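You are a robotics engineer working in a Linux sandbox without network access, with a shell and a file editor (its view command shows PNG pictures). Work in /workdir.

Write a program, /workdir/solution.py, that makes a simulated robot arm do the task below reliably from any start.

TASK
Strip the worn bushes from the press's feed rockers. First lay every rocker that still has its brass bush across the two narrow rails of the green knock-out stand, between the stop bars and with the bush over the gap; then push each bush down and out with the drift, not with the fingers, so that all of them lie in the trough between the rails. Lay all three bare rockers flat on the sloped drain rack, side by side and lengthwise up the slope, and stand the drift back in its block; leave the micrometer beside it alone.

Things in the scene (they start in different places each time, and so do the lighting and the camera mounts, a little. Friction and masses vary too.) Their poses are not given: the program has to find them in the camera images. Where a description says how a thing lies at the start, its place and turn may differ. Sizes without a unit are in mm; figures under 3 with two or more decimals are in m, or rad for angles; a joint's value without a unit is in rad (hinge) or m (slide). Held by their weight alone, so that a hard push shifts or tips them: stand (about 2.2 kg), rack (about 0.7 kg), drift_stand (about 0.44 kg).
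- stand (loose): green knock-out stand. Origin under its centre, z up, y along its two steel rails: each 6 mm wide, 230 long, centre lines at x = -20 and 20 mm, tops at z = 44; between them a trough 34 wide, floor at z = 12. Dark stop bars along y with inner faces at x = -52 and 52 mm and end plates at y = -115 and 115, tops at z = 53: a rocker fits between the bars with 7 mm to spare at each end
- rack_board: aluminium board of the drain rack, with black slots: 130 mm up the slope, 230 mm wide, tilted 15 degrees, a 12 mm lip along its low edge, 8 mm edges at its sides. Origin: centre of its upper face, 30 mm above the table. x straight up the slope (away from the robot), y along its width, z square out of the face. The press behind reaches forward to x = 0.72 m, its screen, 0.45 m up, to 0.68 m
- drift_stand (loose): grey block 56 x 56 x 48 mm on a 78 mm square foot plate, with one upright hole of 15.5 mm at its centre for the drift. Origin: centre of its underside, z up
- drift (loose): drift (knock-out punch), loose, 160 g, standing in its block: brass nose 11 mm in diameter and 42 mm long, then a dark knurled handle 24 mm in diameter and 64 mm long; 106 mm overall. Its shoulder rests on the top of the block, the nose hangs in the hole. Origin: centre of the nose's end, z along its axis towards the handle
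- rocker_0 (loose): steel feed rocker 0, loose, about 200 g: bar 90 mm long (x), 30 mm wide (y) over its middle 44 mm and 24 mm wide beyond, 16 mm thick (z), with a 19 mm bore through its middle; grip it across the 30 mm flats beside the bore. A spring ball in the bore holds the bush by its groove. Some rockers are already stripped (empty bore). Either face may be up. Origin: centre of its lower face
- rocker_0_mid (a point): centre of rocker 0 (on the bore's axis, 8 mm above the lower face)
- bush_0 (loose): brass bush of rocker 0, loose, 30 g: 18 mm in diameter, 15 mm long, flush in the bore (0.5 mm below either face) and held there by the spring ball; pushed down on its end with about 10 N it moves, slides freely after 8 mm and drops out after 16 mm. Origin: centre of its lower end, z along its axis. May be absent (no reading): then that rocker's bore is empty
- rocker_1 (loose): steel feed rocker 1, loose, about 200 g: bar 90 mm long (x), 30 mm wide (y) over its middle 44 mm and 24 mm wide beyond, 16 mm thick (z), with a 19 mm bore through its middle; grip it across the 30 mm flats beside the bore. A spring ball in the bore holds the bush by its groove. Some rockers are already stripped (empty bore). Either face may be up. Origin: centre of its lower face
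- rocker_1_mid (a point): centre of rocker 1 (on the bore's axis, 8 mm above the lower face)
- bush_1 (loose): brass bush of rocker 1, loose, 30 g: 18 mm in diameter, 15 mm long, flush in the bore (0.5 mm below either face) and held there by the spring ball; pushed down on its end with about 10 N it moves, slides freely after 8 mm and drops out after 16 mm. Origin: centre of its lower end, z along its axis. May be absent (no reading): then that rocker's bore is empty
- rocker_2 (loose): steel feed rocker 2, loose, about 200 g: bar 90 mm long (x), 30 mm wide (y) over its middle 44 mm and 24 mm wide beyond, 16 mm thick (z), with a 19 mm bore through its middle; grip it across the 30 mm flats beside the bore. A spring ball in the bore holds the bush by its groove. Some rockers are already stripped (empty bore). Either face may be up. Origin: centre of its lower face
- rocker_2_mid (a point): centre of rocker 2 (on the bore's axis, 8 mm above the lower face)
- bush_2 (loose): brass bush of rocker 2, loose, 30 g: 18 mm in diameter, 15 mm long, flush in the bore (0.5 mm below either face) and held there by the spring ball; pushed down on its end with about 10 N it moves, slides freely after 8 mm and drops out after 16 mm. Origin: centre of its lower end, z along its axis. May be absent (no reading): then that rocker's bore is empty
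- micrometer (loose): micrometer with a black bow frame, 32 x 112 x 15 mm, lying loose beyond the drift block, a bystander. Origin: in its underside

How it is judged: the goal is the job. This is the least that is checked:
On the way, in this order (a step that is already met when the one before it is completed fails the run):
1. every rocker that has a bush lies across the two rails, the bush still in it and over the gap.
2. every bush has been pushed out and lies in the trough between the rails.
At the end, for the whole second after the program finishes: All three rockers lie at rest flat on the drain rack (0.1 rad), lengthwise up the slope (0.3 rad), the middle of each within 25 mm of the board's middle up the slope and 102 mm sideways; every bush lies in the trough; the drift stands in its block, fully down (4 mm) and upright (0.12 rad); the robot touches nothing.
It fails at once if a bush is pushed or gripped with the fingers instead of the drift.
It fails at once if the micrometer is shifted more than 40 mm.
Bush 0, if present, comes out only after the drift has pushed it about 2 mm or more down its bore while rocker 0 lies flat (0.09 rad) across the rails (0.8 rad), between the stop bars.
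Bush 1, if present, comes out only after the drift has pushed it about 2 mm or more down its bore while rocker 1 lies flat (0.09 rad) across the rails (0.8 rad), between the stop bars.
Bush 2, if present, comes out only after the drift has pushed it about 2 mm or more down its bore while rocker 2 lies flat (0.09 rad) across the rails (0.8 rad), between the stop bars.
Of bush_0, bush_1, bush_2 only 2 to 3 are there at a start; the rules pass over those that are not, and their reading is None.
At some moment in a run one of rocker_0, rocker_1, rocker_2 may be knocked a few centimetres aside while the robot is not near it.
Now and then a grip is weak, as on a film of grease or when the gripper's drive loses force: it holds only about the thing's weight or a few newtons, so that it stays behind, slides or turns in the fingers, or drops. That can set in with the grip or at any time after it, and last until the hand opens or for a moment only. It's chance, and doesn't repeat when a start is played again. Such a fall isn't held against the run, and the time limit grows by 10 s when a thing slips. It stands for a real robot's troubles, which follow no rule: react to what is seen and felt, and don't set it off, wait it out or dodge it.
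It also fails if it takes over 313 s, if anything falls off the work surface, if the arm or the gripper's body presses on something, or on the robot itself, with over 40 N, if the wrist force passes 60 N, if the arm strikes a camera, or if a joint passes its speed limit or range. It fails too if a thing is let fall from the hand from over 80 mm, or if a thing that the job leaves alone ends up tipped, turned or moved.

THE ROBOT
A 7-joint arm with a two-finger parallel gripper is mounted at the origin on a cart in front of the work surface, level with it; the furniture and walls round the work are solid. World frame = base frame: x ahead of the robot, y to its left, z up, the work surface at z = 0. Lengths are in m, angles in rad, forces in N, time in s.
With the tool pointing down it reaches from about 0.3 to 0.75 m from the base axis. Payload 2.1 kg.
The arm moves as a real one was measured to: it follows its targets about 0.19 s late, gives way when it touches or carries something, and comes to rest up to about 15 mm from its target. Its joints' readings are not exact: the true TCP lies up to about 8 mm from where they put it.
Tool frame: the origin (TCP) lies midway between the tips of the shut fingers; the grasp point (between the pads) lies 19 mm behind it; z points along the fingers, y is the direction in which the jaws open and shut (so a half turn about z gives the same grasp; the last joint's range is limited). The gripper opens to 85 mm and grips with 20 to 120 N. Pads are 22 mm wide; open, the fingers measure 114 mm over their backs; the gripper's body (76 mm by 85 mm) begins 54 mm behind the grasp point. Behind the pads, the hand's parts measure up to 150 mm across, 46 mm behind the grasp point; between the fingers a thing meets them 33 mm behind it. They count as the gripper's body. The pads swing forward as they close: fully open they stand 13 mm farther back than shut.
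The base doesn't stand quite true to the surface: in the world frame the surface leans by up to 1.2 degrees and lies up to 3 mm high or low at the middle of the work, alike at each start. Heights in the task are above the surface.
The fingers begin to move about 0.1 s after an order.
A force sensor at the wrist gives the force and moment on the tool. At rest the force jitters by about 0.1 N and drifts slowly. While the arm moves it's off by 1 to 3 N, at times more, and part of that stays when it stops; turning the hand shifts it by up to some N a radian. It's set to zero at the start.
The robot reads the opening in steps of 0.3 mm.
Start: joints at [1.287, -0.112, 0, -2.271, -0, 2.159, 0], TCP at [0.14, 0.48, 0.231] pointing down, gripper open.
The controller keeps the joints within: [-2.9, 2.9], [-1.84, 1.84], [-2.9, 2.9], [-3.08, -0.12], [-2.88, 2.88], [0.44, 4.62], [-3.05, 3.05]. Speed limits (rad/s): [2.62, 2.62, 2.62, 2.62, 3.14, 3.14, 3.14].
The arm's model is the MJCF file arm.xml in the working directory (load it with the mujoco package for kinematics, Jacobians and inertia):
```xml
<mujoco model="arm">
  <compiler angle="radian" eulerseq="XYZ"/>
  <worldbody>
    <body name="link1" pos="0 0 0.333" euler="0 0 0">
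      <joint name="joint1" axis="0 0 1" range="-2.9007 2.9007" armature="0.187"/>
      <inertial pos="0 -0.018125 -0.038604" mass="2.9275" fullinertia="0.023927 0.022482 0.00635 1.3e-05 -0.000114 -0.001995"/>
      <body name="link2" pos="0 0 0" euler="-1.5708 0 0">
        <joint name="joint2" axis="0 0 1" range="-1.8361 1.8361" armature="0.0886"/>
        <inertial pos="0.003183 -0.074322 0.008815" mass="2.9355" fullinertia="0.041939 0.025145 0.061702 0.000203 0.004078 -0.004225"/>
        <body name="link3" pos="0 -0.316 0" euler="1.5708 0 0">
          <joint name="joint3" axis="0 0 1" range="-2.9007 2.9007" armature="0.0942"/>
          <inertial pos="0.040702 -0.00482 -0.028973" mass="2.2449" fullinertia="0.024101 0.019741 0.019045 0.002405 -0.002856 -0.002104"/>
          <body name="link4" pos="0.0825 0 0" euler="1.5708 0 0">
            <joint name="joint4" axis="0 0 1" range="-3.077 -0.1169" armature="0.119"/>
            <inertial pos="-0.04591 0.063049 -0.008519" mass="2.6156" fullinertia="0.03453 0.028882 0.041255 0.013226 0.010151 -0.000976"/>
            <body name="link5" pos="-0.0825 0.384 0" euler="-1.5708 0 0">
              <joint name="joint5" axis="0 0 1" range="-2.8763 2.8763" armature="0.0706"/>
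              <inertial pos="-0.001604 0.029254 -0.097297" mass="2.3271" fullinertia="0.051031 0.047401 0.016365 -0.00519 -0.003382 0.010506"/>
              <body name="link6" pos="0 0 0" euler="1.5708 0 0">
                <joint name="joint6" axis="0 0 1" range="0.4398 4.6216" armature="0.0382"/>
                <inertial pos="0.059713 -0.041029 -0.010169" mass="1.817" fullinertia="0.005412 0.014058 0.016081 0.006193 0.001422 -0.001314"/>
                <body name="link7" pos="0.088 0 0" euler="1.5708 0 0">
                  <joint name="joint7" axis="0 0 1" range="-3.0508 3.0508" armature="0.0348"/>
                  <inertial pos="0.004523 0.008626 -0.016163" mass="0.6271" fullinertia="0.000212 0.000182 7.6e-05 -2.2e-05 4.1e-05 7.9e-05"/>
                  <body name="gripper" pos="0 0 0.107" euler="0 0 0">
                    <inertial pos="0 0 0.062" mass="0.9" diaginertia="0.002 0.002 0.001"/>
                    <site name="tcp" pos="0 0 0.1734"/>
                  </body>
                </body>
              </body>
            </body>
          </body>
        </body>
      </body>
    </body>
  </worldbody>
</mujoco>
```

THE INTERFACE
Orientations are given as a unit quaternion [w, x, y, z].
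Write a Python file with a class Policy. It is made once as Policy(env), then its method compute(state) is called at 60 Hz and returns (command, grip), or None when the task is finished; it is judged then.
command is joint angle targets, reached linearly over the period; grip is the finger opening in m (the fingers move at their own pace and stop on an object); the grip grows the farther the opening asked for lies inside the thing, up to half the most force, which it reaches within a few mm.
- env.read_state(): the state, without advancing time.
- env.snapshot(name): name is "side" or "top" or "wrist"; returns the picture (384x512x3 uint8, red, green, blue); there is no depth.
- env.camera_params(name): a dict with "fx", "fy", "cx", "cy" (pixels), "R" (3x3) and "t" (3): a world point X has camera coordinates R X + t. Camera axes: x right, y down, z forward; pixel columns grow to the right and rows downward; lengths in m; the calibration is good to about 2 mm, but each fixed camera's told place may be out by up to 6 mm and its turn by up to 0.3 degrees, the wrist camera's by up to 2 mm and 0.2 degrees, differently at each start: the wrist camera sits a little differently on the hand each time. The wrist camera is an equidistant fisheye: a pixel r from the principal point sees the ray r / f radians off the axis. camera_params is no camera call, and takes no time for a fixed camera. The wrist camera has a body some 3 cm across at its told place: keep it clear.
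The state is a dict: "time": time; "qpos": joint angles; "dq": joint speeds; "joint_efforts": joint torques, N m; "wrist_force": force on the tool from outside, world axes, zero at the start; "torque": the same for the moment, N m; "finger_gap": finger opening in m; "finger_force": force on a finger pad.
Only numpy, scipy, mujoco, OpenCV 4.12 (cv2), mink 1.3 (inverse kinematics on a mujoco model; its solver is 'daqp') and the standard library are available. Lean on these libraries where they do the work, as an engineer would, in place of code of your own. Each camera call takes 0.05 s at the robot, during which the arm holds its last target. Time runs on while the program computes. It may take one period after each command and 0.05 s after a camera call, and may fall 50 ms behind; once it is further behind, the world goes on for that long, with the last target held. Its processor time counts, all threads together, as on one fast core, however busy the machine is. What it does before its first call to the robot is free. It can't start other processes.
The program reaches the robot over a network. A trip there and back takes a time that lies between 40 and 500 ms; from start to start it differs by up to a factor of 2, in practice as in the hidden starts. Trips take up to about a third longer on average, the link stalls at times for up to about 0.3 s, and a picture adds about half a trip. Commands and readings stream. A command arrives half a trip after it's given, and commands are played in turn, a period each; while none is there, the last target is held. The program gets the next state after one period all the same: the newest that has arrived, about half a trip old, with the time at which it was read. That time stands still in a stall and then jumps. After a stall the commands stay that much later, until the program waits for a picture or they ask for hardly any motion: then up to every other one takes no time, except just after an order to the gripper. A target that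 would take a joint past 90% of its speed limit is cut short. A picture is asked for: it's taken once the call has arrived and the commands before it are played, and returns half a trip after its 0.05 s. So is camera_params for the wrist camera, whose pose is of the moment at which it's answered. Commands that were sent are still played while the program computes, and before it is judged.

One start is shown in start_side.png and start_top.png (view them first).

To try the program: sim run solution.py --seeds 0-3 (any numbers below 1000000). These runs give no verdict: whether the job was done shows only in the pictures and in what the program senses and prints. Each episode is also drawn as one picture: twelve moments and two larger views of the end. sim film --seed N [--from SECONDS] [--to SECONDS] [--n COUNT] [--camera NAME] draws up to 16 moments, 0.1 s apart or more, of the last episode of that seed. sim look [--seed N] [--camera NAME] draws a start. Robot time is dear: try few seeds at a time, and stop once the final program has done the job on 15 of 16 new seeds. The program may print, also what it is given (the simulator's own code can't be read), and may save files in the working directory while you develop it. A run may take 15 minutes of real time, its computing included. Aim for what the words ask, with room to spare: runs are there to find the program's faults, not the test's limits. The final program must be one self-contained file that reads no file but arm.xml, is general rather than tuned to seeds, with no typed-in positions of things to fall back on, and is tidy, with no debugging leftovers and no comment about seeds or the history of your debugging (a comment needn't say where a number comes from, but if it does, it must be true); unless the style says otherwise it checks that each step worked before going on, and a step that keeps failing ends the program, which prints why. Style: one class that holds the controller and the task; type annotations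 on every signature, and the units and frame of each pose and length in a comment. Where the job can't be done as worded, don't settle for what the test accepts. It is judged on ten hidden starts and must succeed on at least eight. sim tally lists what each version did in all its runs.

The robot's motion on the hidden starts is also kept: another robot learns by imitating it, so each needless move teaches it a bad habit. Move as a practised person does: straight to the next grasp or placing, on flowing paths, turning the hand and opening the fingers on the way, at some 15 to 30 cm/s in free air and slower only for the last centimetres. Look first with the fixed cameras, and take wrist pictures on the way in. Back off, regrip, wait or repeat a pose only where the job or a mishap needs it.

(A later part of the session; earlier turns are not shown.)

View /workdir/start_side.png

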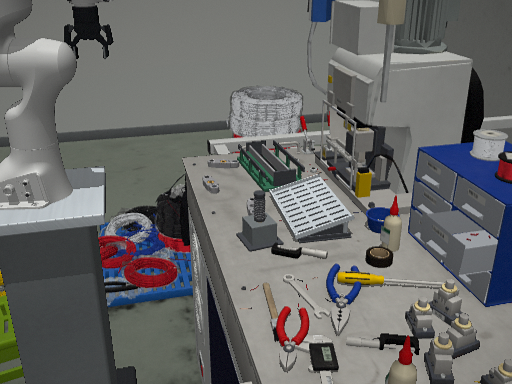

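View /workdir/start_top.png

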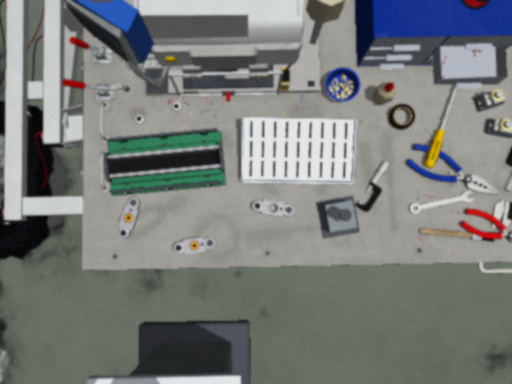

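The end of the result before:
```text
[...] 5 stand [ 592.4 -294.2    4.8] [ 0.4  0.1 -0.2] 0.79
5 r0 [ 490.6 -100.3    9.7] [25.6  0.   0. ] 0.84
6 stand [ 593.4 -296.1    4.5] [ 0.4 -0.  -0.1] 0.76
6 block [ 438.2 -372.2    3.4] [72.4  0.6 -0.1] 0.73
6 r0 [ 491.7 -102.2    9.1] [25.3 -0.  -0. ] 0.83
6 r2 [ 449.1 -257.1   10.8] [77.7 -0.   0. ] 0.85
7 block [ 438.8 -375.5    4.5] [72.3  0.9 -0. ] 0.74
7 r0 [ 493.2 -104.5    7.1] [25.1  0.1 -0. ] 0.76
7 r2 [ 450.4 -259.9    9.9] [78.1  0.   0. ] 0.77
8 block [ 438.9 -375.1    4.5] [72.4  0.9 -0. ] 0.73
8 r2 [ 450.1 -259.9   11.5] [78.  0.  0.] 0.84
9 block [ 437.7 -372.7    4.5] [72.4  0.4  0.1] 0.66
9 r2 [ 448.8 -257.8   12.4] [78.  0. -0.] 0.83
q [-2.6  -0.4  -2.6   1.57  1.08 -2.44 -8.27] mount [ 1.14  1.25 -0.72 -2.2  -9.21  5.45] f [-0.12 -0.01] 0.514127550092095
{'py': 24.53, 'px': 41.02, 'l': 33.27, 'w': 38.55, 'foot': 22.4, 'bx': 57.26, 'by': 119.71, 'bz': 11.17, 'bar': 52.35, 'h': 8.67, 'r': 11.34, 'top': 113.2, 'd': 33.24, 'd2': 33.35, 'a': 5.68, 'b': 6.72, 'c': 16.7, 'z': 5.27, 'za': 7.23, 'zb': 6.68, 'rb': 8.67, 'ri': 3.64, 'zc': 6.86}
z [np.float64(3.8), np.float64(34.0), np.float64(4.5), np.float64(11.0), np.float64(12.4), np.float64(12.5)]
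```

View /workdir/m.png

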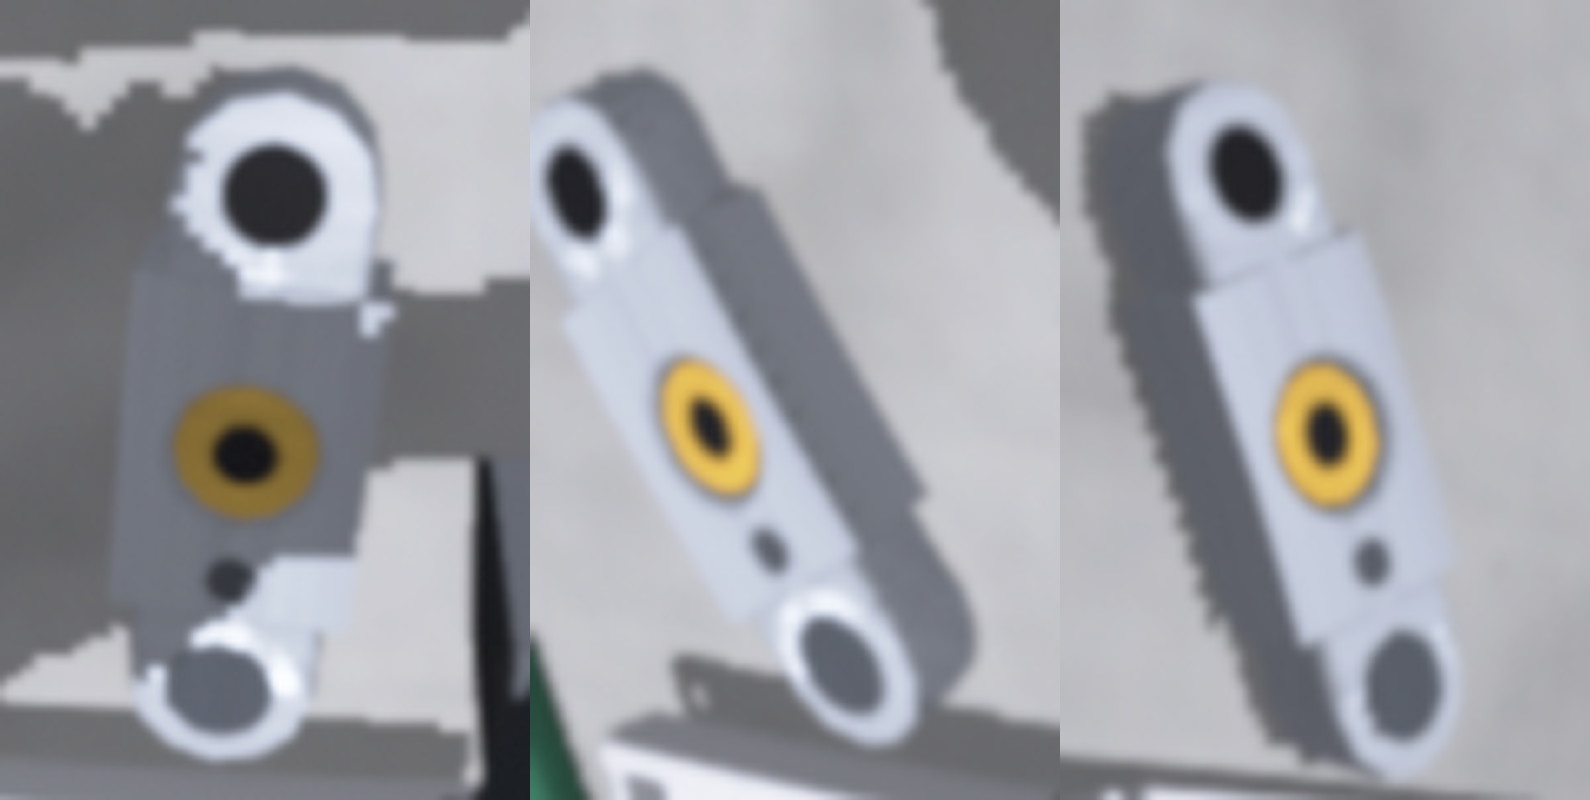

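```bash
cd /workdir; cat > solution.py <<'E'
"""Strip the bushes from the feed rockers and lay the bare rockers on the drain rack.

Lengths are in m, angles in rad, forces in N and times in s, unless a comment says mm.
A pose is a 4x4 matrix, in the world (robot base) frame unless a comment says otherwise.
Frames, all with z up when the thing lies or stands normally:
  hand    origin at the TCP, z back along the fingers, y across the jaws, camera towards -x
  rocker  origin at its centre, x along the bar towards the grey end disc
  drift   origin in the middle of the handle, z away from the nose
  stand, rack (its board) and block as in the task description
A thing's look is a list of edge points, one row each: position (m, the thing's frame), tangent,
cue and weight. Seen from the camera, the cue is stronger on the left of the tangent.
"""
from __future__ import annotations

import itertools
from collections import Counter, deque
from collections.abc import Callable, Generator, Sequence
from types import SimpleNamespace
from typing import Any

import cv2
import mink
import mujoco
import numpy as np
from scipy.spatial.transform import Rotation

Array = np.ndarray
Vector = Sequence[float] | np.ndarray
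View = SimpleNamespace                 # a picture with its camera
Thing = SimpleNamespace                # a rocker or the drift
Shape = Callable[[Array], Array]       # camera position in a thing's frame -> its visible edges
Steps = Generator[None, None, Any]     # yields once per control period

MM = 1e-3
DT = 1 / 60
GREY, GREEN, BRASS, EITHER = range(4)  # edge cues; EITHER is a grey edge of unknown sign
HAND_TO_TOOL = np.diag([1.0, -1.0, -1.0, 1.0])

# The arm behaves as springs and dampers in the joints and at the flange, with dry friction.
JOINT_SPRING = np.diag([40.0, 30, 50, 25, 35, 25, 10])             # N m/rad
JOINT_DAMPER = np.diag([4.0, 6, 5, 5, 3, 2, 1])                    # N m s/rad
FLANGE_SPRING = np.diag([400.0, 400, 400, 15, 15, 15])             # N/m, N m/rad
FLANGE_DAMPER = np.diag([37.0, 37, 37, 2, 2, 2])                   # N s/m, N m s/rad
FRICTION = np.array([0.62, 0.88, 0.5, 0.62, 0.8, 0.68, 0.31])      # N m
TORQUE_BIAS = np.array([-0.15, -1.2, 0.0, 0.75, 0.06, 0.09, -0.08])  # N m

FAST, NEAR, SLOW = 0.28, 0.16, 0.06    # m/s: free air, beside things, last centimetres
TURN_RATE = 1.6                        # rad/s
BLEND = 22                             # periods over which the corners of a path are rounded

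WORK_AREA = (0.53, -0.15, 0.2, 0.38)   # searched from above: world centre x, y and half sizes
CLEAR_HEIGHT = 0.08                    # above the table: over stand, rack and rockers on them
RAIL_TOP = 0.044                       # stand frame z
BLOCK_TOP = 0.048                      # block frame z
RACK_HEIGHT, RACK_SLOPE = 0.030, np.radians(15)
ROCKER_HALF = 0.008                    # half a rocker's thickness
NOSE_END, SHOULDER, HEAD = -0.074, -0.032, 0.032   # drift frame z
ROCKER_GRIP_Z, DRIFT_GRIP_Z = -0.0045, -0.015      # TCP along the gripped thing's z
SLOT_PITCH = 0.065                     # between rockers side by side
OPEN = 0.046                           # finger opening for every grasp
TRIES = 5


class Policy:
    """The arm's controller, its vision and the job."""

    def __init__(self, env: Any) -> None:
        cv2.setNumThreads(1)
        self.env = env
        self.model = mujoco.MjModel.from_xml_path("arm.xml")
        self.model.opt.gravity[:] = 0
        self.data = mujoco.MjData(self.model)
        self.arm = mink.Configuration(self.model)
        self.reach_task = mink.FrameTask("tcp", "site", position_cost=1.0, orientation_cost=0.5)
        self.elbow_task = mink.PostureTask(self.model, cost=[0, 0, 0.02, 0, 0, 0, 0])
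        self.elbow_task.set_target(np.zeros(7))
        self.limits = [mink.ConfigurationLimit(self.model, min_distance_from_limits=0.05)]
        window = np.hanning(BLEND + 2)[1:-1]
        self.window = window / window.sum()
        self.build_shapes()

        self.state: dict[str, Any] = {}
        self.path: deque[Array] = deque(maxlen=BLEND)  # hand waypoints: world xyz, yaw, pitch, roll
        self.sent: deque[Array] = deque(maxlen=90)     # planned joint angles, newest last
        self.speed = np.zeros(7)       # planned joint speeds
        self.sliding = np.zeros(7)     # direction in which each joint last moved, -1 to 1
        self.trim = np.zeros(7)        # integral correction, N m
        self.load = 0.0                # downward force that the arm is braced against
        self.bracing = 0.0             # the same, ramped
        self.touching = False          # contact is expected: the integral correction rests
        self.opening = 0.085
        self.trip = 0.1                # network round trip

        self.mount = np.eye(4)         # hand frame -> wrist camera frame
        self.lens: dict[str, Any] = {}
        self.stand, self.rack, self.block = np.eye(4), np.eye(4), np.eye(4)
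        self.rockers: list[Thing] = []
        self.drift = Thing(name="the drift", pose=np.eye(4), width=0.024, weight=1.6)
        self.held: Thing | None = None
        self.in_hand = np.eye(4)       # pose of the held thing, hand frame
        self.steps = self.job()

    def compute(self, state: dict[str, Any]) -> tuple[Array, float] | None:
        """Advance the job by one period."""
        self.state = state
        try:
            next(self.steps)
        except StopIteration as end:
            print(end.value)
            return None
        return self.servo(), self.opening

    # ------------------------------------------------------------------ geometry

    @staticmethod
    def pose(position: Vector = (0, 0, 0), yaw: float = 0.0, pitch: float = 0.0,
             roll: float = 0.0) -> Array:
        """Pose from a position and turns about z, then y, then x."""
        pose = np.eye(4)
        pose[:3, :3] = Rotation.from_euler("ZYX", [yaw, pitch, roll]).as_matrix()
        pose[:3, 3] = position
        return pose

    @staticmethod
    def angles(pose: Array) -> Array:
        """Yaw, pitch and roll of a pose."""
        return Rotation.from_matrix(pose[:3, :3]).as_euler("ZYX")

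    @staticmethod
    def apply(pose: Array, points: Vector) -> Array:
        """Points given in the pose's frame, in its parent frame."""
        return np.asarray(points) @ pose[:3, :3].T + pose[:3, 3]

    @staticmethod
    def shifted(pose: Array, offset: Vector) -> Array:
        """The pose moved by an offset in its parent frame."""
        pose = pose.copy()
        pose[:3, 3] += offset
        return pose

    def aligned(self, pose: Array, other: Array) -> Array:
        """The pose, or its half turn about z, whichever has x nearer to the other's."""
        return pose if pose[:3, 0] @ other[:3, 0] >= 0 else pose @ self.pose(yaw=np.pi)

    def hand(self) -> Array:
        """Pose of the hand by the newest joint readings."""
        self.data.qpos[:] = self.state["qpos"]
        mujoco.mj_kinematics(self.model, self.data)
        tool = np.eye(4)
        tool[:3, :3], tool[:3, 3] = self.data.site_xmat[0].reshape(3, 3), self.data.site_xpos[0]
        return tool @ HAND_TO_TOOL

    def waypoint(self) -> Array:
        """Pose of the hand at the end of the path so far."""
        return self.pose(self.path[-1][:3], *self.path[-1][3:])

    # ------------------------------------------------------------------ arm control

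    def servo(self) -> Array:
        """Joint targets that make the soft, sticky arm follow the rounded path."""
        goal = self.window @ np.array(self.path)
        self.reach_task.set_target(mink.SE3.from_matrix(self.pose(goal[:3], *goal[3:]) @ HAND_TO_TOOL))
        for _ in range(2):
            rate = mink.solve_ik(self.arm, [self.reach_task, self.elbow_task], DT, "daqp",
                                 damping=1e-6, limits=self.limits)
            self.arm.integrate_inplace(rate, DT)
        joints = self.arm.q
        speed = (joints - self.sent[-1]) / DT
        acceleration = np.clip((speed - self.speed) / DT, -6, 6)
        self.speed = speed
        self.sent.append(joints)

        data = self.data
        data.qpos[:], data.qvel[:], data.qacc[:] = joints, speed, acceleration
        mujoco.mj_inverse(self.model, data)
        flange, tip = np.zeros((6, 7)), np.zeros((3, 7))
        mujoco.mj_jacBody(self.model, data, flange[:3], flange[3:], self.model.body("gripper").id)
        mujoco.mj_jacSite(self.model, data, tip, None, 0)
        spring = JOINT_SPRING + flange.T @ FLANGE_SPRING @ flange
        damper = JOINT_DAMPER + flange.T @ FLANGE_DAMPER @ flange

        # The readings are late by an uncertain time, so compare them with the nearest of the
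        # joint angles that were planned about that long ago.
        planned = np.array(self.sent)[::-1][int((0.05 + 0.7 * self.trip) / DT):
                                            int((0.25 + 1.5 * self.trip) / DT)]
        errors = planned - self.state["qpos"]
        error = errors[np.argmin(np.linalg.norm(errors, axis=1))]
        error -= np.clip(error, -0.0005, 0.0005)
        nudge = (0 if self.touching else 1.8) * DT * np.clip(error, -0.02, 0.02)
        self.trim = np.clip(self.trim + spring @ nudge, -2, 2)
        self.sliding = np.clip(self.sliding + np.clip((speed * DT + nudge) / 0.0004, -0.4, 0.4), -1, 1)
        self.bracing += np.clip(self.load - self.bracing, -0.5, 0.5)

        torque = (data.qfrc_inverse + damper @ speed + FRICTION * self.sliding + TORQUE_BIAS
                  + self.trim + tip[2] * self.bracing)
        return joints + np.linalg.solve(spring, torque)

    def move(self, pose: Array, speed: float, until: Callable[[], bool] = lambda: False) -> Steps:
        """Extend the path straight to a hand pose; False if `until` cut it short."""
        start = self.path[-1]
        change = np.r_[pose[:3, 3], self.angles(pose)] - start
        duration = max(np.linalg.norm(change[:3]) / speed, np.linalg.norm(change[3:]) / TURN_RATE)
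        for share in np.linspace(0, 1, int(np.ceil(duration / DT)) + 1)[1:]:
            if until():
                return False
            self.path.append(start + share * change)
            yield
        return True

    def rest(self, periods: int = BLEND, until: Callable[[], bool] = lambda: False) -> Steps:
        """Let the path run out at its last waypoint; False if `until` cut that short."""
        for _ in range(periods):
            if until():
                return False
            self.path.append(self.path[-1])
            yield
        return True

    def halt(self) -> None:
        """Stop the path at once and ease back to where the hand really is."""
        self.path.extend([self.window @ np.array(self.path)] * BLEND)
        self.path.append(np.r_[self.hand()[:3, 3], self.path[-1][3:]])

    def travel(self, goal: Array) -> Steps:
        """Up, over everything in between and to rest at a hand pose; False if the load is lost."""
        start = self.waypoint()
        a, b = start[:2, 3], goal[:2, 3]
        height = self.stand[2, 3] + CLEAR_HEIGHT
        if self.held is self.drift:
            height += DRIFT_GRIP_Z - NOSE_END
        elif np.linalg.norm(np.linspace(a, b, 20) - self.drift.pose[:2, 3], axis=1).min() < 0.08:
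            height = max(height, self.drift.pose[2, 3] + HEAD + 0.022)
        legs = [goal]
        if goal[2, 3] < height:
            legs.insert(0, self.shifted(goal, (0, 0, height - goal[2, 3])))
        if start[2, 3] < height:
            legs.insert(0, self.shifted(start, (0, 0, height - start[2, 3])))
        for leg in legs:
            if not (yield from self.move(leg, FAST, self.dropped)):
                return False
        return (yield from self.rest(until=self.dropped))

    def lower(self, goal: Array, run_in: float, limit: float) -> Steps:
        """Go down to a hand pose, slowly and along its z for the last `run_in`.

        Stops, and returns False, when the hand meets a force of more than `limit`.
        """
        calm = self.state["wrist_force"].copy()

        def blocked() -> bool:
            return (self.state["wrist_force"] - calm) @ goal[:3, 2] > limit

        arrived = ((yield from self.move(goal @ self.pose((0, 0, run_in)), NEAR, blocked))
                   and (yield from self.move(goal, SLOW, blocked))
                   and (yield from self.rest(BLEND, blocked)))
        if not arrived:
            self.halt()
        return arrived

    def dropped(self) -> bool:
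        """Whether the fingers have shut on the place of the held thing."""
        return self.held is not None and self.state["finger_gap"] < self.held.width - 0.0075

    def grip(self, thing: Thing) -> Steps:
        """Shut the fingers on a thing; True if they hold something of its width."""
        self.opening = thing.width - 0.010
        self.touching = True
        yield from self.rest(70, lambda: self.state["finger_force"] > 15)
        self.touching = False
        if abs(self.state["finger_gap"] - thing.width) > 0.004:
            return False
        self.held, self.load = thing, thing.weight
        self.in_hand = np.linalg.inv(self.hand()) @ thing.pose
        return True

    def release(self) -> Steps:
        """Open the fingers and note where the held thing stays."""
        self.opening, self.load, self.touching = OPEN, 0.0, True
        free = self.state["finger_gap"] + 0.003
        yield from self.rest(60, lambda: self.state["finger_gap"] > min(free, OPEN - 0.002))
        if self.held is not None:
            self.held.pose = self.hand() @ self.in_hand
        self.held, self.touching = None, False

    # ------------------------------------------------------------------ edge models

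    @staticmethod
    def line(start: Vector, end: Vector, count: int, cue: int, weight: float = 1.0) -> Array:
        """Edge points along a straight edge; its ends in mm, in the thing's frame."""
        start, span = np.array(start) * MM, np.subtract(end, start) * MM
        edges = np.empty((count, 8))
        edges[:, :3] = start + np.outer((np.arange(count) + 0.5) / count, span)
        edges[:, 3:] = *span / np.linalg.norm(span), cue, weight
        return edges

    @staticmethod
    def ring(centre: Vector, radius: float, count: int, cue: int, weight: float = 1.0) -> Array:
        """Edge points round a level disc, in mm; a negative radius means a weaker cue inside."""
        turn = np.arange(count) * 2 * np.pi / count
        outward = np.c_[np.cos(turn), np.sin(turn), np.zeros(count)]
        tangent = np.sign(radius) * outward[:, [1, 0, 2]] * (-1, 1, 0)
        return np.c_[(abs(radius) * outward + centre) * MM, tangent, np.tile((cue, weight), (count, 1))]

    def loop(self, half_x: float, half_y: float, z: float, count: int, cue: int,
             weight: float = 1.0) -> Array:
        """Edge points anticlockwise round a level rectangle, in mm."""
        corners = [(half_x, half_y, z), (-half_x, half_y, z), (-half_x, -half_y, z), (half_x, -half_y, z)]
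        return np.vstack([self.line(corners[i - 1], corners[i], count, cue, weight) for i in range(4)])

    @staticmethod
    def on_right(edges: Array, eye: Array) -> Array:
        """For each edge point, whether the camera is to its right, seen from above."""
        towards = eye - edges[:, :3]
        return towards[:, 0] * edges[:, 4] > towards[:, 1] * edges[:, 3]

    def build_shapes(self) -> None:
        """The edges that do not depend on the viewpoint; mm, in each thing's frame."""
        line, ring = self.line, self.ring
        self.rocker_discs = np.vstack([ring((-33, 0, 8.5), -5.7, 16, GREY),
                                       ring((33, 0, 8.5), -6.7, 16, GREY),
                                       ring((16.7, 0, 8.3), -2.8, 6, GREY, 0.5)])
        self.rocker_flats = np.vstack([line((-20, -15, 8), (20, -15, 8), 6, EITHER, 0.3),
                                       line((20, 15, 8), (-20, 15, 8), 6, EITHER, 0.3)])
        self.bush_edges = np.vstack([ring((0, 0, 7.3), 8.7, 16, BRASS), ring((0, 0, 7.3), -3.7, 8, GREY, 0.5)])
        self.bore_edges = ring((0, 0, 8), 9.5, 16, EITHER, 0.5)

        slot = np.vstack([line((-16.6, 2.2, 0), (16.6, 2.2, 0), 2, GREY),
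                          line((16.6, -2.2, 0), (-16.6, -2.2, 0), 2, GREY),
                          line((16.6, 2.2, 0), (16.6, -2.2, 0), 1, GREY),
                          line((-16.6, -2.2, 0), (-16.6, 2.2, 0), 1, GREY)])
        self.rack_edges = np.vstack([slot + np.r_[41 * MM * row, 24.5 * MM * column, np.zeros(6)]
                                     for row in range(-1, 2) for column in range(-4, 5)])

        # As seen from the robot's side of the stand, where both cameras always are.
        self.stand_edges = np.vstack([
            line((-17, -110, 44), (-17, 110, 44), 20, GREY), line((17, 110, 12), (17, -110, 12), 20, GREY),
            line((23, 105, 44), (23, -105, 44), 20, GREEN), line((-23, -110, 22.4), (-23, 110, 22.4), 20, GREEN),
            line((-52.3, 95, 53), (-52.3, -95, 53), 16, GREEN), line((-57.2, 110, 0), (-57.2, -110, 0), 16, GREEN, 0.5),
            line((-36, 119.7, 11), (-53, 119.7, 11), 5, GREEN), line((-53, -119.7, 11), (-36, -119.7, 11), 5, GREEN),
            line((53, 119.7, 11), (44, 119.7, 11), 3, GREEN), line((44, -119.7, 11), (53, -119.7, 11), 3, GREEN),
            line((23, 115, 44), (17, 115, 44), 2, GREY, 2), line((-17, 115, 44), (-23, 115, 44), 2, GREY, 2),
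            line((17, -115, 44), (23, -115, 44), 2, GREY, 2), line((-23, -115, 44), (-17, -115, 44), 2, GREY, 2),
            line((17, 115, 42), (17, 115, 14), 4, GREY), line((17, -115, 14), (17, -115, 42), 4, GREY)])

        self.plate_edges = self.loop(38.7, 38.7, 7, 10, GREY)
        self.block_edges = self.loop(28, 28, 48, 8, EITHER, 0.6)
        self.head_edges = ring((0, 0, 112), -11.7, 28, GREY)
        self.hole_edges = ring((0, 0, 48), -7.75, 20, GREY)

    def rocker_shape(self, bush: bool) -> Shape:
        """A rocker's dark discs, its flats and its bush or bore."""
        def shape(eye: Array) -> Array:
            flats = self.rocker_flats.copy()
            flats[self.on_right(flats, eye), 2] = -ROCKER_HALF
            return np.vstack([self.rocker_discs, self.bush_edges if bush else self.bore_edges, flats])
        return shape

    def plate_shape(self, eye: Array) -> Array:
        """The outline of the block's dark foot plate, where the block does not hide it."""
        plate = self.plate_edges.copy()
        plate[self.on_right(plate, eye), 2] = 0
        plate[:, 3:6] *= -1
        at_top = eye + (plate[:, :3] - eye) * ((eye[2] - BLOCK_TOP) / (eye[2] - plate[:, 2:3]))
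        return plate[abs(at_top[:, :2]).max(axis=1) > 0.029]

    def block_shape(self, eye: Array) -> Array:
        """The block with the drift standing in it."""
        return np.vstack([self.plate_shape(eye), self.block_edges,
                          self.head_edges[self.on_right(self.head_edges, eye)]])

    def empty_block_shape(self, eye: Array) -> Array:
        """The block with its hole."""
        return np.vstack([self.plate_shape(eye), self.block_edges, self.hole_edges])

    def drift_shape(self, eye: Array) -> Array:
        """The outline of the drift's nose and of the lower end of its handle."""
        turn = self.pose(yaw=np.arctan2(eye[1], eye[0]))[:3, :3]   # x towards the camera
        end, shoulder = self.ring((0, 0, -74), 5.5, 24, BRASS), self.ring((0, 0, -32), -12, 36, BRASS)
        edges = np.vstack([end[end[:, 0] > MM], shoulder[shoulder[:, 0] > 11.3 * MM],
                           self.line((0, 5.5, -72), (0, 5.5, -58), 5, BRASS),
                           self.line((0, -5.5, -58), (0, -5.5, -72), 5, BRASS)])
        return np.c_[edges[:, :3] @ turn.T, edges[:, 3:6] @ turn.T, edges[:, 6:]]

    # ------------------------------------------------------------------ vision

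    def look(self, camera: str) -> View:
        """Take a picture; in a wrist picture the hand is masked out."""
        image = self.env.snapshot(camera)
        self.state = self.env.read_state()
        self.sent.extend([self.sent[-1]] * int((0.05 + self.trip) / DT))
        return self.develop(image, camera)

    def develop(self, image: Array, camera: str) -> View:
        """A picture's grey, green and brass cues, with its camera."""
        red, green, blue = cv2.split(image.astype(np.float32))
        cues = cv2.merge([(red + green + blue) / 3, 2 * (green - red) / (green + red + 30),
                          2 * (red - blue) / (red + blue + 30)])
        lens = self.lens[camera]
        view = View(cues=cues, clear=np.ones(image.shape[:2], np.uint8), fisheye=camera == "wrist",
                    focal=np.array([lens["fx"], lens["fy"]]), centre=np.array([lens["cx"], lens["cy"]]),
                    hand=self.hand(), to_camera=np.eye(4))
        view.to_camera[:3, :3], view.to_camera[:3, 3] = lens["R"], lens["t"]
        if view.fisheye:
            view.to_camera = self.mount @ np.linalg.inv(view.hand)
            half = self.state["finger_gap"] / 2 / MM
            for side in (-1, 1):
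                self.cover(view, view.hand, (-12, side * (half - 1), 1), (12, side * (half + 9), 45))
                self.cover(view, view.hand, (-14, side * (half + 3), 22), (14, side * (half + 18), 50))
                self.cover(view, view.hand, (-19, side * (half + 8), 40), (19, side * (half + 45), 90))
            self.cover(view, view.hand, (-20, -60, 62), (40, 60, 70))
        view.eye = np.linalg.inv(view.to_camera)[:3, 3]
        return view

    def project(self, view: View, points: Array) -> Array:
        """Pixels at which world points appear."""
        rays = self.apply(view.to_camera, points)
        if view.fisheye:
            off_axis = np.hypot(rays[..., 0], rays[..., 1]) + 1e-9
            scale = np.arctan2(off_axis, rays[..., 2]) / off_axis
        else:
            scale = 1 / rays[..., 2]
        return rays[..., :2] * scale[..., None] * view.focal + view.centre

    @staticmethod
    def sample(image: Array, pixels: Array) -> Array:
        """The image's values at a 2-D array of pixels; zero outside it."""
        return cv2.remap(image, pixels.astype(np.float32), None, cv2.INTER_LINEAR)

    def cover(self, view: View, pose: Array, low: Vector, high: Vector) -> None:
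        """Mask out a box given by two corners, in mm in the pose's frame."""
        points = np.array(list(itertools.product(*np.linspace(low, high, 3).T))) * MM
        pixels = self.project(view, self.apply(pose, points)).round().astype(np.int32)
        cv2.fillConvexPoly(view.clear, cv2.convexHull(pixels), 0)

    def search(self, view: View, shape: Shape, guess: Array, reach: float | Vector, turns: Vector,
               count: int = 1) -> list[tuple[Array, float]]:
        """The poses, slid and turned in the guess's xy plane, whose edges match best, with scores."""
        eye = self.apply(np.linalg.inv(guess), view.eye)
        step = max(MM, np.linalg.norm(eye) / view.focal[0])
        level = np.median(shape(eye)[:, 2])
        templates = []
        for turn in turns:
            turned = self.pose(yaw=turn)
            edges = shape(eye @ turned[:3, :3])
            ends = self.apply(turned, np.stack([edges[:, :3], edges[:, :3] + MM * edges[:, 3:6]]))
            flat = (eye + (ends - eye) * ((eye[2] - level) / (eye[2] - ends[..., 2:])))[..., :2]
            along = flat[1] - flat[0]
            sector = np.arctan2(along[:, 0], -along[:, 1]) / (np.pi / 8)
            templates.append((np.c_[flat[0] / step, sector.round() % 16, edges[:, 6]].round().astype(int),
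                              edges[:, 7] / edges[:, 7].sum()))

        pad = np.max([abs(points[:, :2]).max(axis=0) for points, _ in templates], axis=0)
        half = np.ceil(np.broadcast_to(reach, 2) / step).astype(int)
        x, y = np.meshgrid(*[np.arange(-n, n + 1) * step for n in half + pad])
        pixels = self.project(view, self.apply(guess, np.dstack([x, y, np.full_like(x, level)])))
        clear = cv2.erode(self.sample(view.clear, pixels), None)
        gradients = []
        for cue, plane in enumerate(cv2.split(cv2.GaussianBlur(self.sample(view.cues, pixels), (0, 0), 0.7))):
            size, direction = cv2.cartToPolar(cv2.Sobel(plane, -1, 1, 0, scale=1 / 8),
                                              cv2.Sobel(plane, -1, 0, 1, scale=1 / 8))
            if cue == GREY:
                size /= plane + 25
            gradients.append((clear * size / (size + 0.03), direction))

        width, height = 2 * half + 1
        scores = np.zeros((len(templates), height, width), np.float32)
        agreement: dict[tuple[int, int], Array] = {}
        for score, (points, weights) in zip(scores, templates):
            for (u, v, sector, cue), weight in zip((points + (*pad, 0, 0)).tolist(), weights.tolist()):
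                if (sector, cue) not in agreement:
                    strength, direction = gradients[cue % EITHER]
                    cos = np.cos(direction - np.float32(sector * np.pi / 8))
                    agreement[sector, cue] = strength * (2 * cos * cos - 1 if cue == EITHER else cos * cos * cos)
                cv2.scaleAdd(agreement[sector, cue][v:v + height, u:u + width], weight, score, score)
        best, found = scores.max(axis=0), []
        for _ in range(count):
            _, peak, _, (u, v) = cv2.minMaxLoc(best)
            offset = (*((u, v) - half) * step, 0)
            found.append((guess @ self.pose(offset, turns[scores[:, v, u].argmax()]), peak))
            cv2.circle(best, (u, v), int(0.012 / step), -1, -1)
        return found

    def fit(self, view: View, shape: Shape, pose: Array, spread: Vector,
            spans: Vector = (5, 3, 2, 2)) -> tuple[Array, float]:
        """Refine a pose on the picture's edges; also returns the share of them that match.

        `spread` is the expected error of the pose along and about its own axes, and `spans` says
        how many pixels each round looks across an edge.
        """
        edges = shape(self.apply(np.linalg.inv(pose), view.eye))
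        index, cue = np.arange(len(edges)), edges[:, 6].astype(int)
        spread, moved = np.array(spread), np.zeros(6)
        for span in spans:
            points = self.apply(pose, edges[:, :3])
            pixels = self.project(view, points)
            slide = (self.project(view, points[:, None] + 1e-4 * pose[:3, :3].T) - pixels[:, None]) / 1e-4
            along = np.einsum("nk,nkj->nj", edges[:, 3:6], slide)
            along /= np.linalg.norm(along, axis=1, keepdims=True)
            left = along[:, ::-1] * (1, -1)

            offsets = np.arange(-span - 1, span + 1.1, 0.5)
            across = pixels[:, None] + offsets[:, None] * left[:, None]
            profile = np.mean([self.sample(view.cues, across + side * along[:, None])[index, :, cue % EITHER]
                               for side in (-0.7, 0.7)], axis=0)
            profile /= np.where(cue % EITHER == GREY, profile.mean(axis=1) + 25, 1)[:, None]
            slope = profile[:, 2:] - profile[:, :-2]
            slope[cue == EITHER] = abs(slope[cue == EITHER])
            before, peak, after, offsets = slope[:, :-2], slope[:, 1:-1], slope[:, 2:], offsets[2:-2]
            merit = ((peak >= before) & (peak > after) & (peak > 0.015)) * peak / (abs(peak) + 0.05)
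            best = index, (merit * np.exp(-(offsets / span) ** 2)).argmax(axis=1)
            before, peak, after, found = before[best], peak[best], after[best], merit[best] > 0
            shift = offsets[best[1]] + found * 0.25 * (before - after) / np.minimum(before - 2 * peak + after, -1e-6)

            visible = edges[:, 7] * self.sample(view.clear, pixels[:, None])[:, 0]
            weight = visible * found * peak / (abs(peak) + 0.03)
            gradient = np.einsum("nkj,nj->nk", slide, left)
            jacobian = np.c_[gradient, np.cross(edges[:, :3], gradient)] * spread
            robust = weight
            for _ in range(4):
                change = np.linalg.solve(jacobian.T * robust @ jacobian + np.eye(6),
                                         jacobian.T * robust @ shift - moved)
                residual = jacobian @ change - shift
                robust = weight / (1 + (residual / (0.3 * span)) ** 2) ** 2
            moved += change
            step = np.eye(4)
            step[:3, :3] = Rotation.from_rotvec((change * spread)[3:]).as_matrix()
            step[:3, 3] = (change * spread)[:3]
            pose = pose @ step
        return pose, float(weight @ np.exp(-residual ** 2) / max(visible.sum(), 0.5 * edges[:, 7].sum()))

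    def brass_in_bore(self, view: View, pose: Array) -> float:
        """The share of a rocker's bore that shows brass."""
        pixels = self.project(view, self.apply(pose, self.ring((0, 0, 7.5), 6.5, 24, BRASS)[:, :3]))
        return float(np.mean(self.sample(view.cues, pixels[:, None])[:, 0, BRASS] > 0.4))

    def survey(self) -> str | None:
        """Find everything in a picture from above; returns what is missing, if anything."""
        view = self.look("top")
        x, y, *reach = WORK_AREA
        level = (0.01, 0.01, 1e-4, 1e-3, 1e-3, 0.1)
        askew = np.arange(-0.36, 0.37, 0.03)
        slope = self.pose(pitch=-RACK_SLOPE)
        sloped = np.c_[self.apply(slope, self.rack_edges[:, :3]), self.apply(slope, self.rack_edges[:, 3:6]),
                       self.rack_edges[:, 6:]]

        def best(rough: Shape, fine: Shape, z: float, turns: Array, count: int) -> list[tuple[Array, float]]:
            hits = self.search(view, rough, self.pose((x, y, z)), reach, turns, count)
            return sorted((self.fit(view, fine, pose, level, (3, 2)) for pose, _ in hits), key=lambda hit: -hit[1])

        self.stand, stand_match = best(lambda _: self.stand_edges, lambda _: self.stand_edges, 0, askew, 1)[0]
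        self.rack, rack_match = best(lambda _: sloped, lambda _: sloped, RACK_HEIGHT, askew, 2)[0]
        self.rack = self.rack @ slope
        self.cover(view, self.stand, (-55, -118, 0), (55, 118, 53))
        self.cover(view, self.rack, (-63, -113, 0), (63, 113, 0))
        self.block, block_match = best(self.plate_shape, self.block_shape, 0, np.arange(0, np.pi / 2, 0.08), 3)[0]
        self.cover(view, self.block, (-39, -39, 0), (39, 39, 48))
        self.drift.pose = self.standing()
        for name, match in (("stand", stand_match), ("rack", rack_match), ("drift block", block_match)):
            if match < 0.4:
                return f"the {name}"

        bare = self.rocker_shape(False)
        self.rockers = []
        for pose, match in self.search(view, bare, self.pose((x, y, ROCKER_HALF)), reach,
                                       np.arange(0, np.pi, 0.08), 12):
            apart = all(np.linalg.norm(pose[:2, 3] - other.pose[:2, 3]) > 0.04 for other in self.rockers)
            if apart and match > 0.35 and len(self.rockers) < 3:
                self.rockers.append(Thing(name=f"rocker {len(self.rockers) + 1}", pose=pose, width=0.030, weight=2.1,
                                          bush=self.brass_in_bore(view, pose) > 0.5))
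        return None if len(self.rockers) == 3 else "three rockers"

    def standing(self) -> Array:
        """Pose of the drift when it is fully down in its block, facing as the stand does."""
        yaw = self.angles(self.stand)[0] - self.angles(self.block)[0]
        return self.block @ self.pose((0, 0, BLOCK_TOP - SHOULDER), yaw)

    def locate(self, view: View, shape: Shape, guess: Array) -> Array | None:
        """Pose of a fixture that is known to within two centimetres or so."""
        rough, _ = self.search(view, shape, guess, 0.025, (-0.025, 0, 0.025))[0]
        pose, match = self.fit(view, shape, rough, (0.01, 0.01, 0.01, 0.005, 0.005, 0.05))
        return pose if match > 0.4 else None

    def fit_rocker(self, view: View, rocker: Thing, guess: Array, spread: Vector) -> tuple[Array, float]:
        """Fit a rocker whichever end is which."""
        shape = self.rocker_shape(rocker.bush)
        return max((self.fit(view, shape, guess @ self.pose(yaw=turn), spread) for turn in (0, np.pi)),
                   key=lambda hit: hit[1])

    def spot(self, view: View, rocker: Thing) -> bool:
        """Update a lying rocker's pose from a wrist picture; False if it is not to be seen."""
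        shape = self.rocker_shape(rocker.bush)
        for reach, turns, count in ((0.022, np.arange(-0.14, 0.15, 0.07), 1), (0.07, np.arange(-1.54, 1.6, 0.07), 5)):
            for rough, _ in self.search(view, shape, rocker.pose, reach, turns, count):
                pose, match = self.fit_rocker(view, rocker, rough, (0.01, 0.01, 0.01, 0.005, 0.02, 0.05))
                taken = any(np.linalg.norm(pose[:3, 3] - other.pose[:3, 3]) < 0.02
                            for other in self.rockers if other is not rocker and other is not self.held)
                if match > 0.55 and not taken:
                    rocker.pose = pose
                    return True
        return False

    def check_grip(self, view: View) -> bool:
        """Update the held thing's pose in the hand from a wrist picture, and mask it out."""
        guess = view.hand @ self.in_hand
        if self.held is self.drift:
            pose, match = self.fit(view, self.drift_shape, guess, (0.001, 0.002, 0.003, 0.005, 0.03, 1e-4), (8, 5, 3, 2))
            self.cover(view, pose, (-6, -6, -75), (6, 6, -32))
            self.cover(view, pose, (-12, -12, -32), (12, 12, 32))
        else:
            rough, _ = self.search(view, self.rocker_shape(self.held.bush), guess, (0.02, 0.005), (0,))[0]
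            pose, match = self.fit_rocker(view, self.held, rough, (0.01, 0.003, 0.005, 0.005, 0.03, 0.02))
            self.cover(view, pose, (-45, -15, -8), (45, 15, 8))
        if match > 0.45:
            self.in_hand = np.linalg.inv(view.hand) @ pose
        return match > 0.45

    # ------------------------------------------------------------------ the job

    def lies(self, rocker: Thing, frame: Array, z: float, limits: Vector) -> bool:
        """Whether a rocker lies flat at height z of a frame, within limits on x, y and yaw."""
        local = np.linalg.inv(frame) @ self.aligned(rocker.pose, frame)
        yaw, pitch, _ = self.angles(local)
        errors = (local[0, 3], local[1, 3], yaw, local[2, 3] - z - ROCKER_HALF, pitch)
        return bool(np.all(np.abs(errors) < (*limits, 0.005, 0.07)))

    def seated(self, rocker: Thing) -> bool:
        """Whether a rocker lies across the rails with its bore over the gap."""
        return self.lies(rocker, self.stand, RAIL_TOP, (0.007, 0.098, 0.5))

    def racked(self, rocker: Thing) -> bool:
        """Whether a rocker lies lengthwise on the rack."""
        return self.lies(rocker, self.rack, 0, (0.023, 0.098, 0.22))

    def neighbours(self, frame: Array) -> list[Thing]:
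        """The rockers that lie on the stand or the rack, given its pose."""
        return [rocker for rocker in self.rockers if rocker is not self.held
                and np.all(abs(self.apply(np.linalg.inv(frame), rocker.pose[:3, 3])[:2]) < (0.055, 0.115))]

    def free_slot(self, frame: Array, preferred: float) -> float:
        """The y on the stand or rack, nearest to the preferred one, with room for a rocker."""
        taken = [self.apply(np.linalg.inv(frame), rocker.pose[:3, 3])[1] for rocker in self.neighbours(frame)]

        def cost(y: float) -> float:
            room = min([abs(y - other) for other in taken] + [SLOT_PITCH - 0.007])
            return -100 * room + abs(y - preferred) + abs(y / SLOT_PITCH - round(y / SLOT_PITCH)) * 0.5

        return min(np.linspace(-1.2, 1.2, 25) * SLOT_PITCH, key=cost)

    def pick_rocker(self, rocker: Thing) -> Steps:
        """Grip a rocker across its flats; returns the trouble, if any."""
        def grasp() -> Array:
            return self.aligned(rocker.pose, self.stand) @ self.pose((0, 0, ROCKER_GRIP_Z))

        self.opening = OPEN
        rise = max(0.04, self.stand[2, 3] + CLEAR_HEIGHT - grasp()[2, 3])
        yield from self.travel(self.shifted(grasp(), (0, 0, rise)))
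        if not self.spot(self.look("wrist"), rocker):
            return f"{rocker.name} is not to be seen"
        goal = grasp()
        if np.linalg.norm(goal[:2, 3] - self.path[-1][:2]) > 0.025:
            return f"{rocker.name} has moved"
        if not (yield from self.lower(goal, 0.022, 8)):
            return f"the fingers met something beside {rocker.name}"
        if not (yield from self.grip(rocker)):
            yield from self.release()
            return f"the fingers missed {rocker.name}"
        return None

    def transfer(self, rocker: Thing) -> Steps:
        """Lay a rocker on the stand if it has its bush, else on the rack; returns the trouble, if any."""
        if trouble := (yield from self.pick_rocker(rocker)):
            return trouble
        to_stand = rocker.bush
        frame = self.stand if to_stand else self.rack
        x, z = (0.0, RAIL_TOP + ROCKER_HALF) if to_stand else (-0.008, ROCKER_HALF)
        y = self.free_slot(frame, self.apply(np.linalg.inv(frame), rocker.pose[:3, 3])[1])
        if not (yield from self.travel(frame @ self.pose((x, y, z + (0.045 if to_stand else 0.06))))):
            yield from self.release()
            return f"{rocker.name} slipped out"

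        view = self.look("wrist")
        self.check_grip(view)
        seen = self.locate(view, lambda _: self.stand_edges if to_stand else self.rack_edges, frame)
        if seen is not None:
            frame[:] = seen
        for other in self.neighbours(frame):
            self.spot(view, other)
        y = self.free_slot(frame, y)
        goal = frame @ self.pose((x, y, z - 0.0015)) @ np.linalg.inv(self.aligned(self.in_hand, np.eye(4)))
        yield from self.lower(goal, 0.015, 6)
        yield from self.release()
        return None

    def take_drift(self) -> Steps:
        """Grip the drift in its block; returns the trouble, if any."""
        self.opening = OPEN
        yield from self.travel(self.drift.pose @ self.pose((0, 0, HEAD + 0.025)))
        block = self.locate(self.look("wrist"), self.block_shape, self.block)
        if block is None:
            return "the drift's block is not to be seen"
        self.block = block
        self.drift.pose = self.standing()
        if not (yield from self.lower(self.drift.pose @ self.pose((0, 0, DRIFT_GRIP_Z)), 0.012, 8)):
            return "the fingers met something beside the drift"
        if not (yield from self.grip(self.drift)):
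            yield from self.release()
            return "the fingers missed the drift"
        return None

    def aim(self, frame: Array, position: Vector) -> Array:
        """Hand pose that holds the drift square to a frame, the nose's end at a position in it."""
        yaw = self.angles(self.stand)[0] - self.angles(frame)[0]
        return frame @ self.pose(np.add(position, (0, 0, -NOSE_END)), yaw) @ np.linalg.inv(self.in_hand)

    def punch(self, rocker: Thing) -> Steps:
        """Push a seated rocker's bush out with the held drift; returns the trouble, if any."""
        def bore() -> Array:
            return self.apply(np.linalg.inv(self.stand) @ rocker.pose, (0, 0, ROCKER_HALF))

        side = np.sign(self.apply(np.linalg.inv(self.stand), self.path[-1][:3])[1] - bore()[1])
        if not (yield from self.travel(self.aim(self.stand, bore() + (0, side * 0.022, 0.028)))):
            yield from self.release()
            return "the drift slipped out"
        view = self.look("wrist")
        self.check_grip(view)
        seen = self.locate(view, lambda _: self.stand_edges, self.stand)
        if seen is not None:
            self.stand[:] = seen
        for other in self.neighbours(self.stand):
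            self.spot(view, other)
        if not all(self.seated(other) for other in self.rockers if other.bush):
            return "a rocker has left its seat on the stand"

        yield from self.move(self.aim(self.stand, bore() + (0, 0, 0.014)), NEAR)
        yield from self.move(self.aim(self.stand, bore()), SLOW)
        self.touching, self.load = True, -5.0
        yield from self.move(self.aim(self.stand, bore() - (0, 0, 0.018)), 0.04)
        self.load = self.drift.weight
        yield from self.rest()
        yield from self.move(self.aim(self.stand, bore() + (0, 0, 0.01)), NEAR)
        self.touching = False
        rocker.bush = False
        return None

    def return_drift(self) -> Steps:
        """Stand the held drift in its block; returns the trouble, if any."""
        hole = np.array((0, 0, BLOCK_TOP))
        if not (yield from self.travel(self.shifted(self.aim(self.block, hole), (0.012, 0, 0.033)))):
            yield from self.release()
            return "the drift slipped out"
        view = self.look("wrist")
        self.check_grip(view)
        block = self.locate(view, self.empty_block_shape, self.block)
        if block is None:
            return "the drift's block is not to be seen"
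        self.block = block
        yield from self.move(self.aim(self.block, hole + (0, 0, 0.018)), NEAR)
        if not (yield from self.lower(self.aim(self.block, hole + (0, 0, NOSE_END - SHOULDER)), 0.055, 5)):
            return "the drift missed its hole"
        yield from self.release()
        return None

    def job(self) -> Steps:
        """Always do the first thing that is still to be done; returns how the job ended."""
        joints, asked = self.state["qpos"].copy(), self.state["time"]
        self.arm.update(joints)
        self.sent.extend([joints] * self.sent.maxlen)
        self.path.extend([np.r_[self.hand()[:3, 3], self.angles(self.hand())]] * BLEND)
        self.lens = {camera: self.env.camera_params(camera) for camera in ("top", "wrist")}
        self.state = self.env.read_state()
        self.trip = float(np.clip(self.state["time"] - asked, 0.05, 0.6))
        self.mount[:3, :3], self.mount[:3, 3] = self.lens["wrist"]["R"], self.lens["wrist"]["t"]
        self.mount = self.mount @ self.hand()
        if missing := self.survey():
            return f"Stopped: cannot find {missing}."

        def nearest(rockers: list[Thing]) -> Thing:
            return min(rockers, key=lambda rocker: np.linalg.norm(rocker.pose[:3, 3] - self.path[-1][:3]))

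        attempts: Counter[str] = Counter()
        while True:
            bushed = [rocker for rocker in self.rockers if rocker.bush]
            unseated = [rocker for rocker in bushed if not self.seated(rocker)]
            unracked = [rocker for rocker in self.rockers if not self.racked(rocker)]
            if self.held is self.drift and (unseated or not bushed):
                name, step = "returning the drift", self.return_drift()
            elif unseated:
                name, step = f"seating {nearest(unseated).name}", self.transfer(nearest(unseated))
            elif bushed and self.held is None:
                name, step = "taking the drift", self.take_drift()
            elif bushed:
                name, step = f"stripping {nearest(bushed).name}", self.punch(nearest(bushed))
            elif unracked:
                name, step = f"racking {nearest(unracked).name}", self.transfer(nearest(unracked))
            else:
                yield from self.travel(self.waypoint() @ self.pose((0, 0, 0.08)))
                view = self.look("wrist")
                if all(self.spot(view, rocker) and self.racked(rocker) for rocker in self.rockers):
                    return "Done."
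                return "Not done"
            attempts[name] += 1
            if attempts[name] > TRIES:
                return f"Stopped: {name} failed {TRIES} times."
            if trouble := (yield from step):
                print(f"{self.state['time']:.1f} s, {name}: {trouble}")
E
cat > dev/mk.py <<'E'
"""build dev/run.py = solution + logging wrapper (+ optional fault injection file)"""
import sys
s=open('/workdir/solution.py').read().replace('class Policy:','class Base:')
s+='''

import pickle, time, os, traceback
def show(T):
    return f"{np.round(T[:3,3]*1000,1)} {np.round(Rotation.from_matrix(T[:3,:3]).as_euler('ZYX',degrees=True),1)}"
class Logged(Base):
    def __init__(s,env):
        np.set_printoptions(suppress=True,precision=1,linewidth=200)
        s.L=[];s.P=[];s.E=[];s.F=[]; super().__init__(env)
    def ev(s,t): s.E.append(f"{s.state['time']:6.2f} {t}")
    def develop(s,im,c):
        v=super().develop(im,c); s.P.append(dict(im=im,cam=c,st=s.state,k=len(s.L),view=v,held=s.held and s.held.name,in_hand=s.in_hand.copy()))
        s.ev(f"PIC {len(s.P)-1} {c} err {(v.hand[:3,3]-s.path[-1][:3])*1000} dq {abs(s.state['dq']).max():.3f}"); return v
    def fit(s,view,shape,pose,*a):
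        r=super().fit(view,shape,pose,*a); s.F.append((len(s.P)-1,shape(s.apply(np.linalg.inv(r[0]),view.eye)),r[0],r[1])); s.lastm=r[1]; return r
    def fit_rocker(s,*a):
        r=super().fit_rocker(*a); s.lastm=r[1]; return r
    def locate(s,view,shape,g,*a):
        g0=g.copy(); r=super().locate(view,shape,g,*a); s.ev(f"  locate {None if r is None else show(r)} m {s.lastm:.2f} d {None if r is None else (r-g0)[:3,3]*1000}"); return r
    def spot(s,view,k,*a,**kw):
        g=k.pose.copy(); r=super().spot(view,k,*a,**kw); loc=''
        for n,f in (('stand',s.stand),('rack',s.rack)):
            if any(k is o for o in s.neighbours(f)): loc=f" on {n} {show(np.linalg.inv(f)@s.aligned(k.pose,f))}"
        s.ev(f"  spot {k.name} {r} {show(k.pose)} m {s.lastm:.2f} d {(k.pose-g)[:3,3]*1000} brass {s.brass_in_bore(view,k.pose):.2f}{loc}"); return r
    def check_grip(s,view):
        g=s.in_hand.copy(); r=super().check_grip(view); s.ev(f"  in_hand {r} {show(s.in_hand)} m {s.lastm:.2f} was {show(g)}"); return r
    def grip(s,t):
        r=yield from super().grip(t); s.ev(f"grip {t.name} {r} gap {s.state['finger_gap']*1000:.1f} ff {s.state['finger_force']:.0f} F {s.state['wrist_force']} err {(s.hand()[:3,3]-s.path[-1][:3])*1000}"); return r
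    def release(s,*a):
        s.ev(f"release gap {s.state['finger_gap']*1000:.1f} ff {s.state['finger_force']:.0f} F {s.state['wrist_force']} err {(s.hand()[:3,3]-s.path[-1][:3])*1000}"); yield from super().release(*a)
    def halt(s):
        s.ev(f"HALT F {s.state['wrist_force']} at {s.hand()[:3,3]*1000}"); super().halt()
    def survey(s):
        r=super().survey(); s.ev(f"trip {s.trip:.3f} stand {show(s.stand)} rack {show(s.rack)} block {show(s.block)}")
        for k in s.rockers: s.ev(f"  {k.name} {show(k.pose)} {k.bush}")
        return r
    def compute(s,st):
        t0=time.process_time()
        try: r=super().compute(st)
        except Exception: print(traceback.format_exc()); r=None
        dt=time.process_time()-t0
        if dt>0.04: s.ev(f"  cpu {dt:.3f}")
        if r is None:
            tag=f"{s.lens['top']['t'][0]*1e5%10000:04.0f}"; print('log',tag)
            for p in s.P: p['view']={k:v for k,v in vars(p['view']).items() if k!='cues'}
            pickle.dump(dict(L=s.L,P=s.P,F=s.F,lens=s.lens,mount=s.mount),open(f'/workdir/data/run{tag}.pkl','wb'))
            open(f'/workdir/data/run{tag}.txt','w').write('\\n'.join(s.E)+'\\n')
        else: s.L.append(dict(st=st,cmd=r[0],grip=r[1],ref=s.sent[-1],goal=s.window@np.array(s.path),hand=s.hand(),trim=s.trim,sl=s.sliding,br=s.bracing,cpu=dt,touch=s.touching,held=s.held and s.held.name))
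        return r
'''
s+=open(sys.argv[1]).read() if len(sys.argv)>1 else 'class Policy(Logged): pass\n'
open('/workdir/dev/run.py','w').write(s)
E
cat > dev/toptest.py <<'E'
import sys,pickle,glob,time; sys.path.insert(0,'dev')
from run import *
d0=pickle.load(open(sorted(glob.glob('data/start*'))[0],'rb'))
class Env:
    def snapshot(s,c): return s.im
    def read_state(s): return d0['st']
e=Env(); P=Policy(e); P.state=d0['st']; P.sent.append(np.zeros(7)); P.path.append(np.zeros(6)); P.lens={'top':d0['top_p']}
ims=[]
for f in sorted(glob.glob('looks/top*.png'),key=lambda f:int(f[9:-4])):
    e.im=cv2.imread(f)[...,::-1].copy(); P.F=[]; P.E=[]; t=time.time(); r=P.survey(); v=P.P[-1]['view']
    print(f,r,round(time.time()-t,2),[round(x[3],2) for x in P.F],[k.bush for k in P.rockers], P.stand[:2,3]*1000,P.angles(P.stand)[0]*57.3,P.angles(P.rack)[0]*57.3)
    im=e.im.copy()
    for T,ed in [(P.stand,P.stand_edges),(P.rack,P.rack_edges),(P.block,P.plate_edges)]+[(k.pose,P.rocker_discs) for k in P.rockers]:
        for u in P.project(v,P.apply(T,ed[:,:3])).round().astype(int): im[u[1],u[0]]=(255,0,0)
    ims.append(im[80:280,60:420])
while len(ims)%4: ims.append(ims[0]*0)
cv2.imwrite('m.png',np.vstack([np.hstack(ims[i:i+4]) for i in range(0,len(ims),4)])[...,::-1])
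E
for s in $(seq 12 31); do f=$(sim look --seed $s --camera top | awk '{print $2}'); mv $f looks/top$s.png; done
python dev/mk.py; OMP_NUM_THREADS=1 python dev/toptest.py
```

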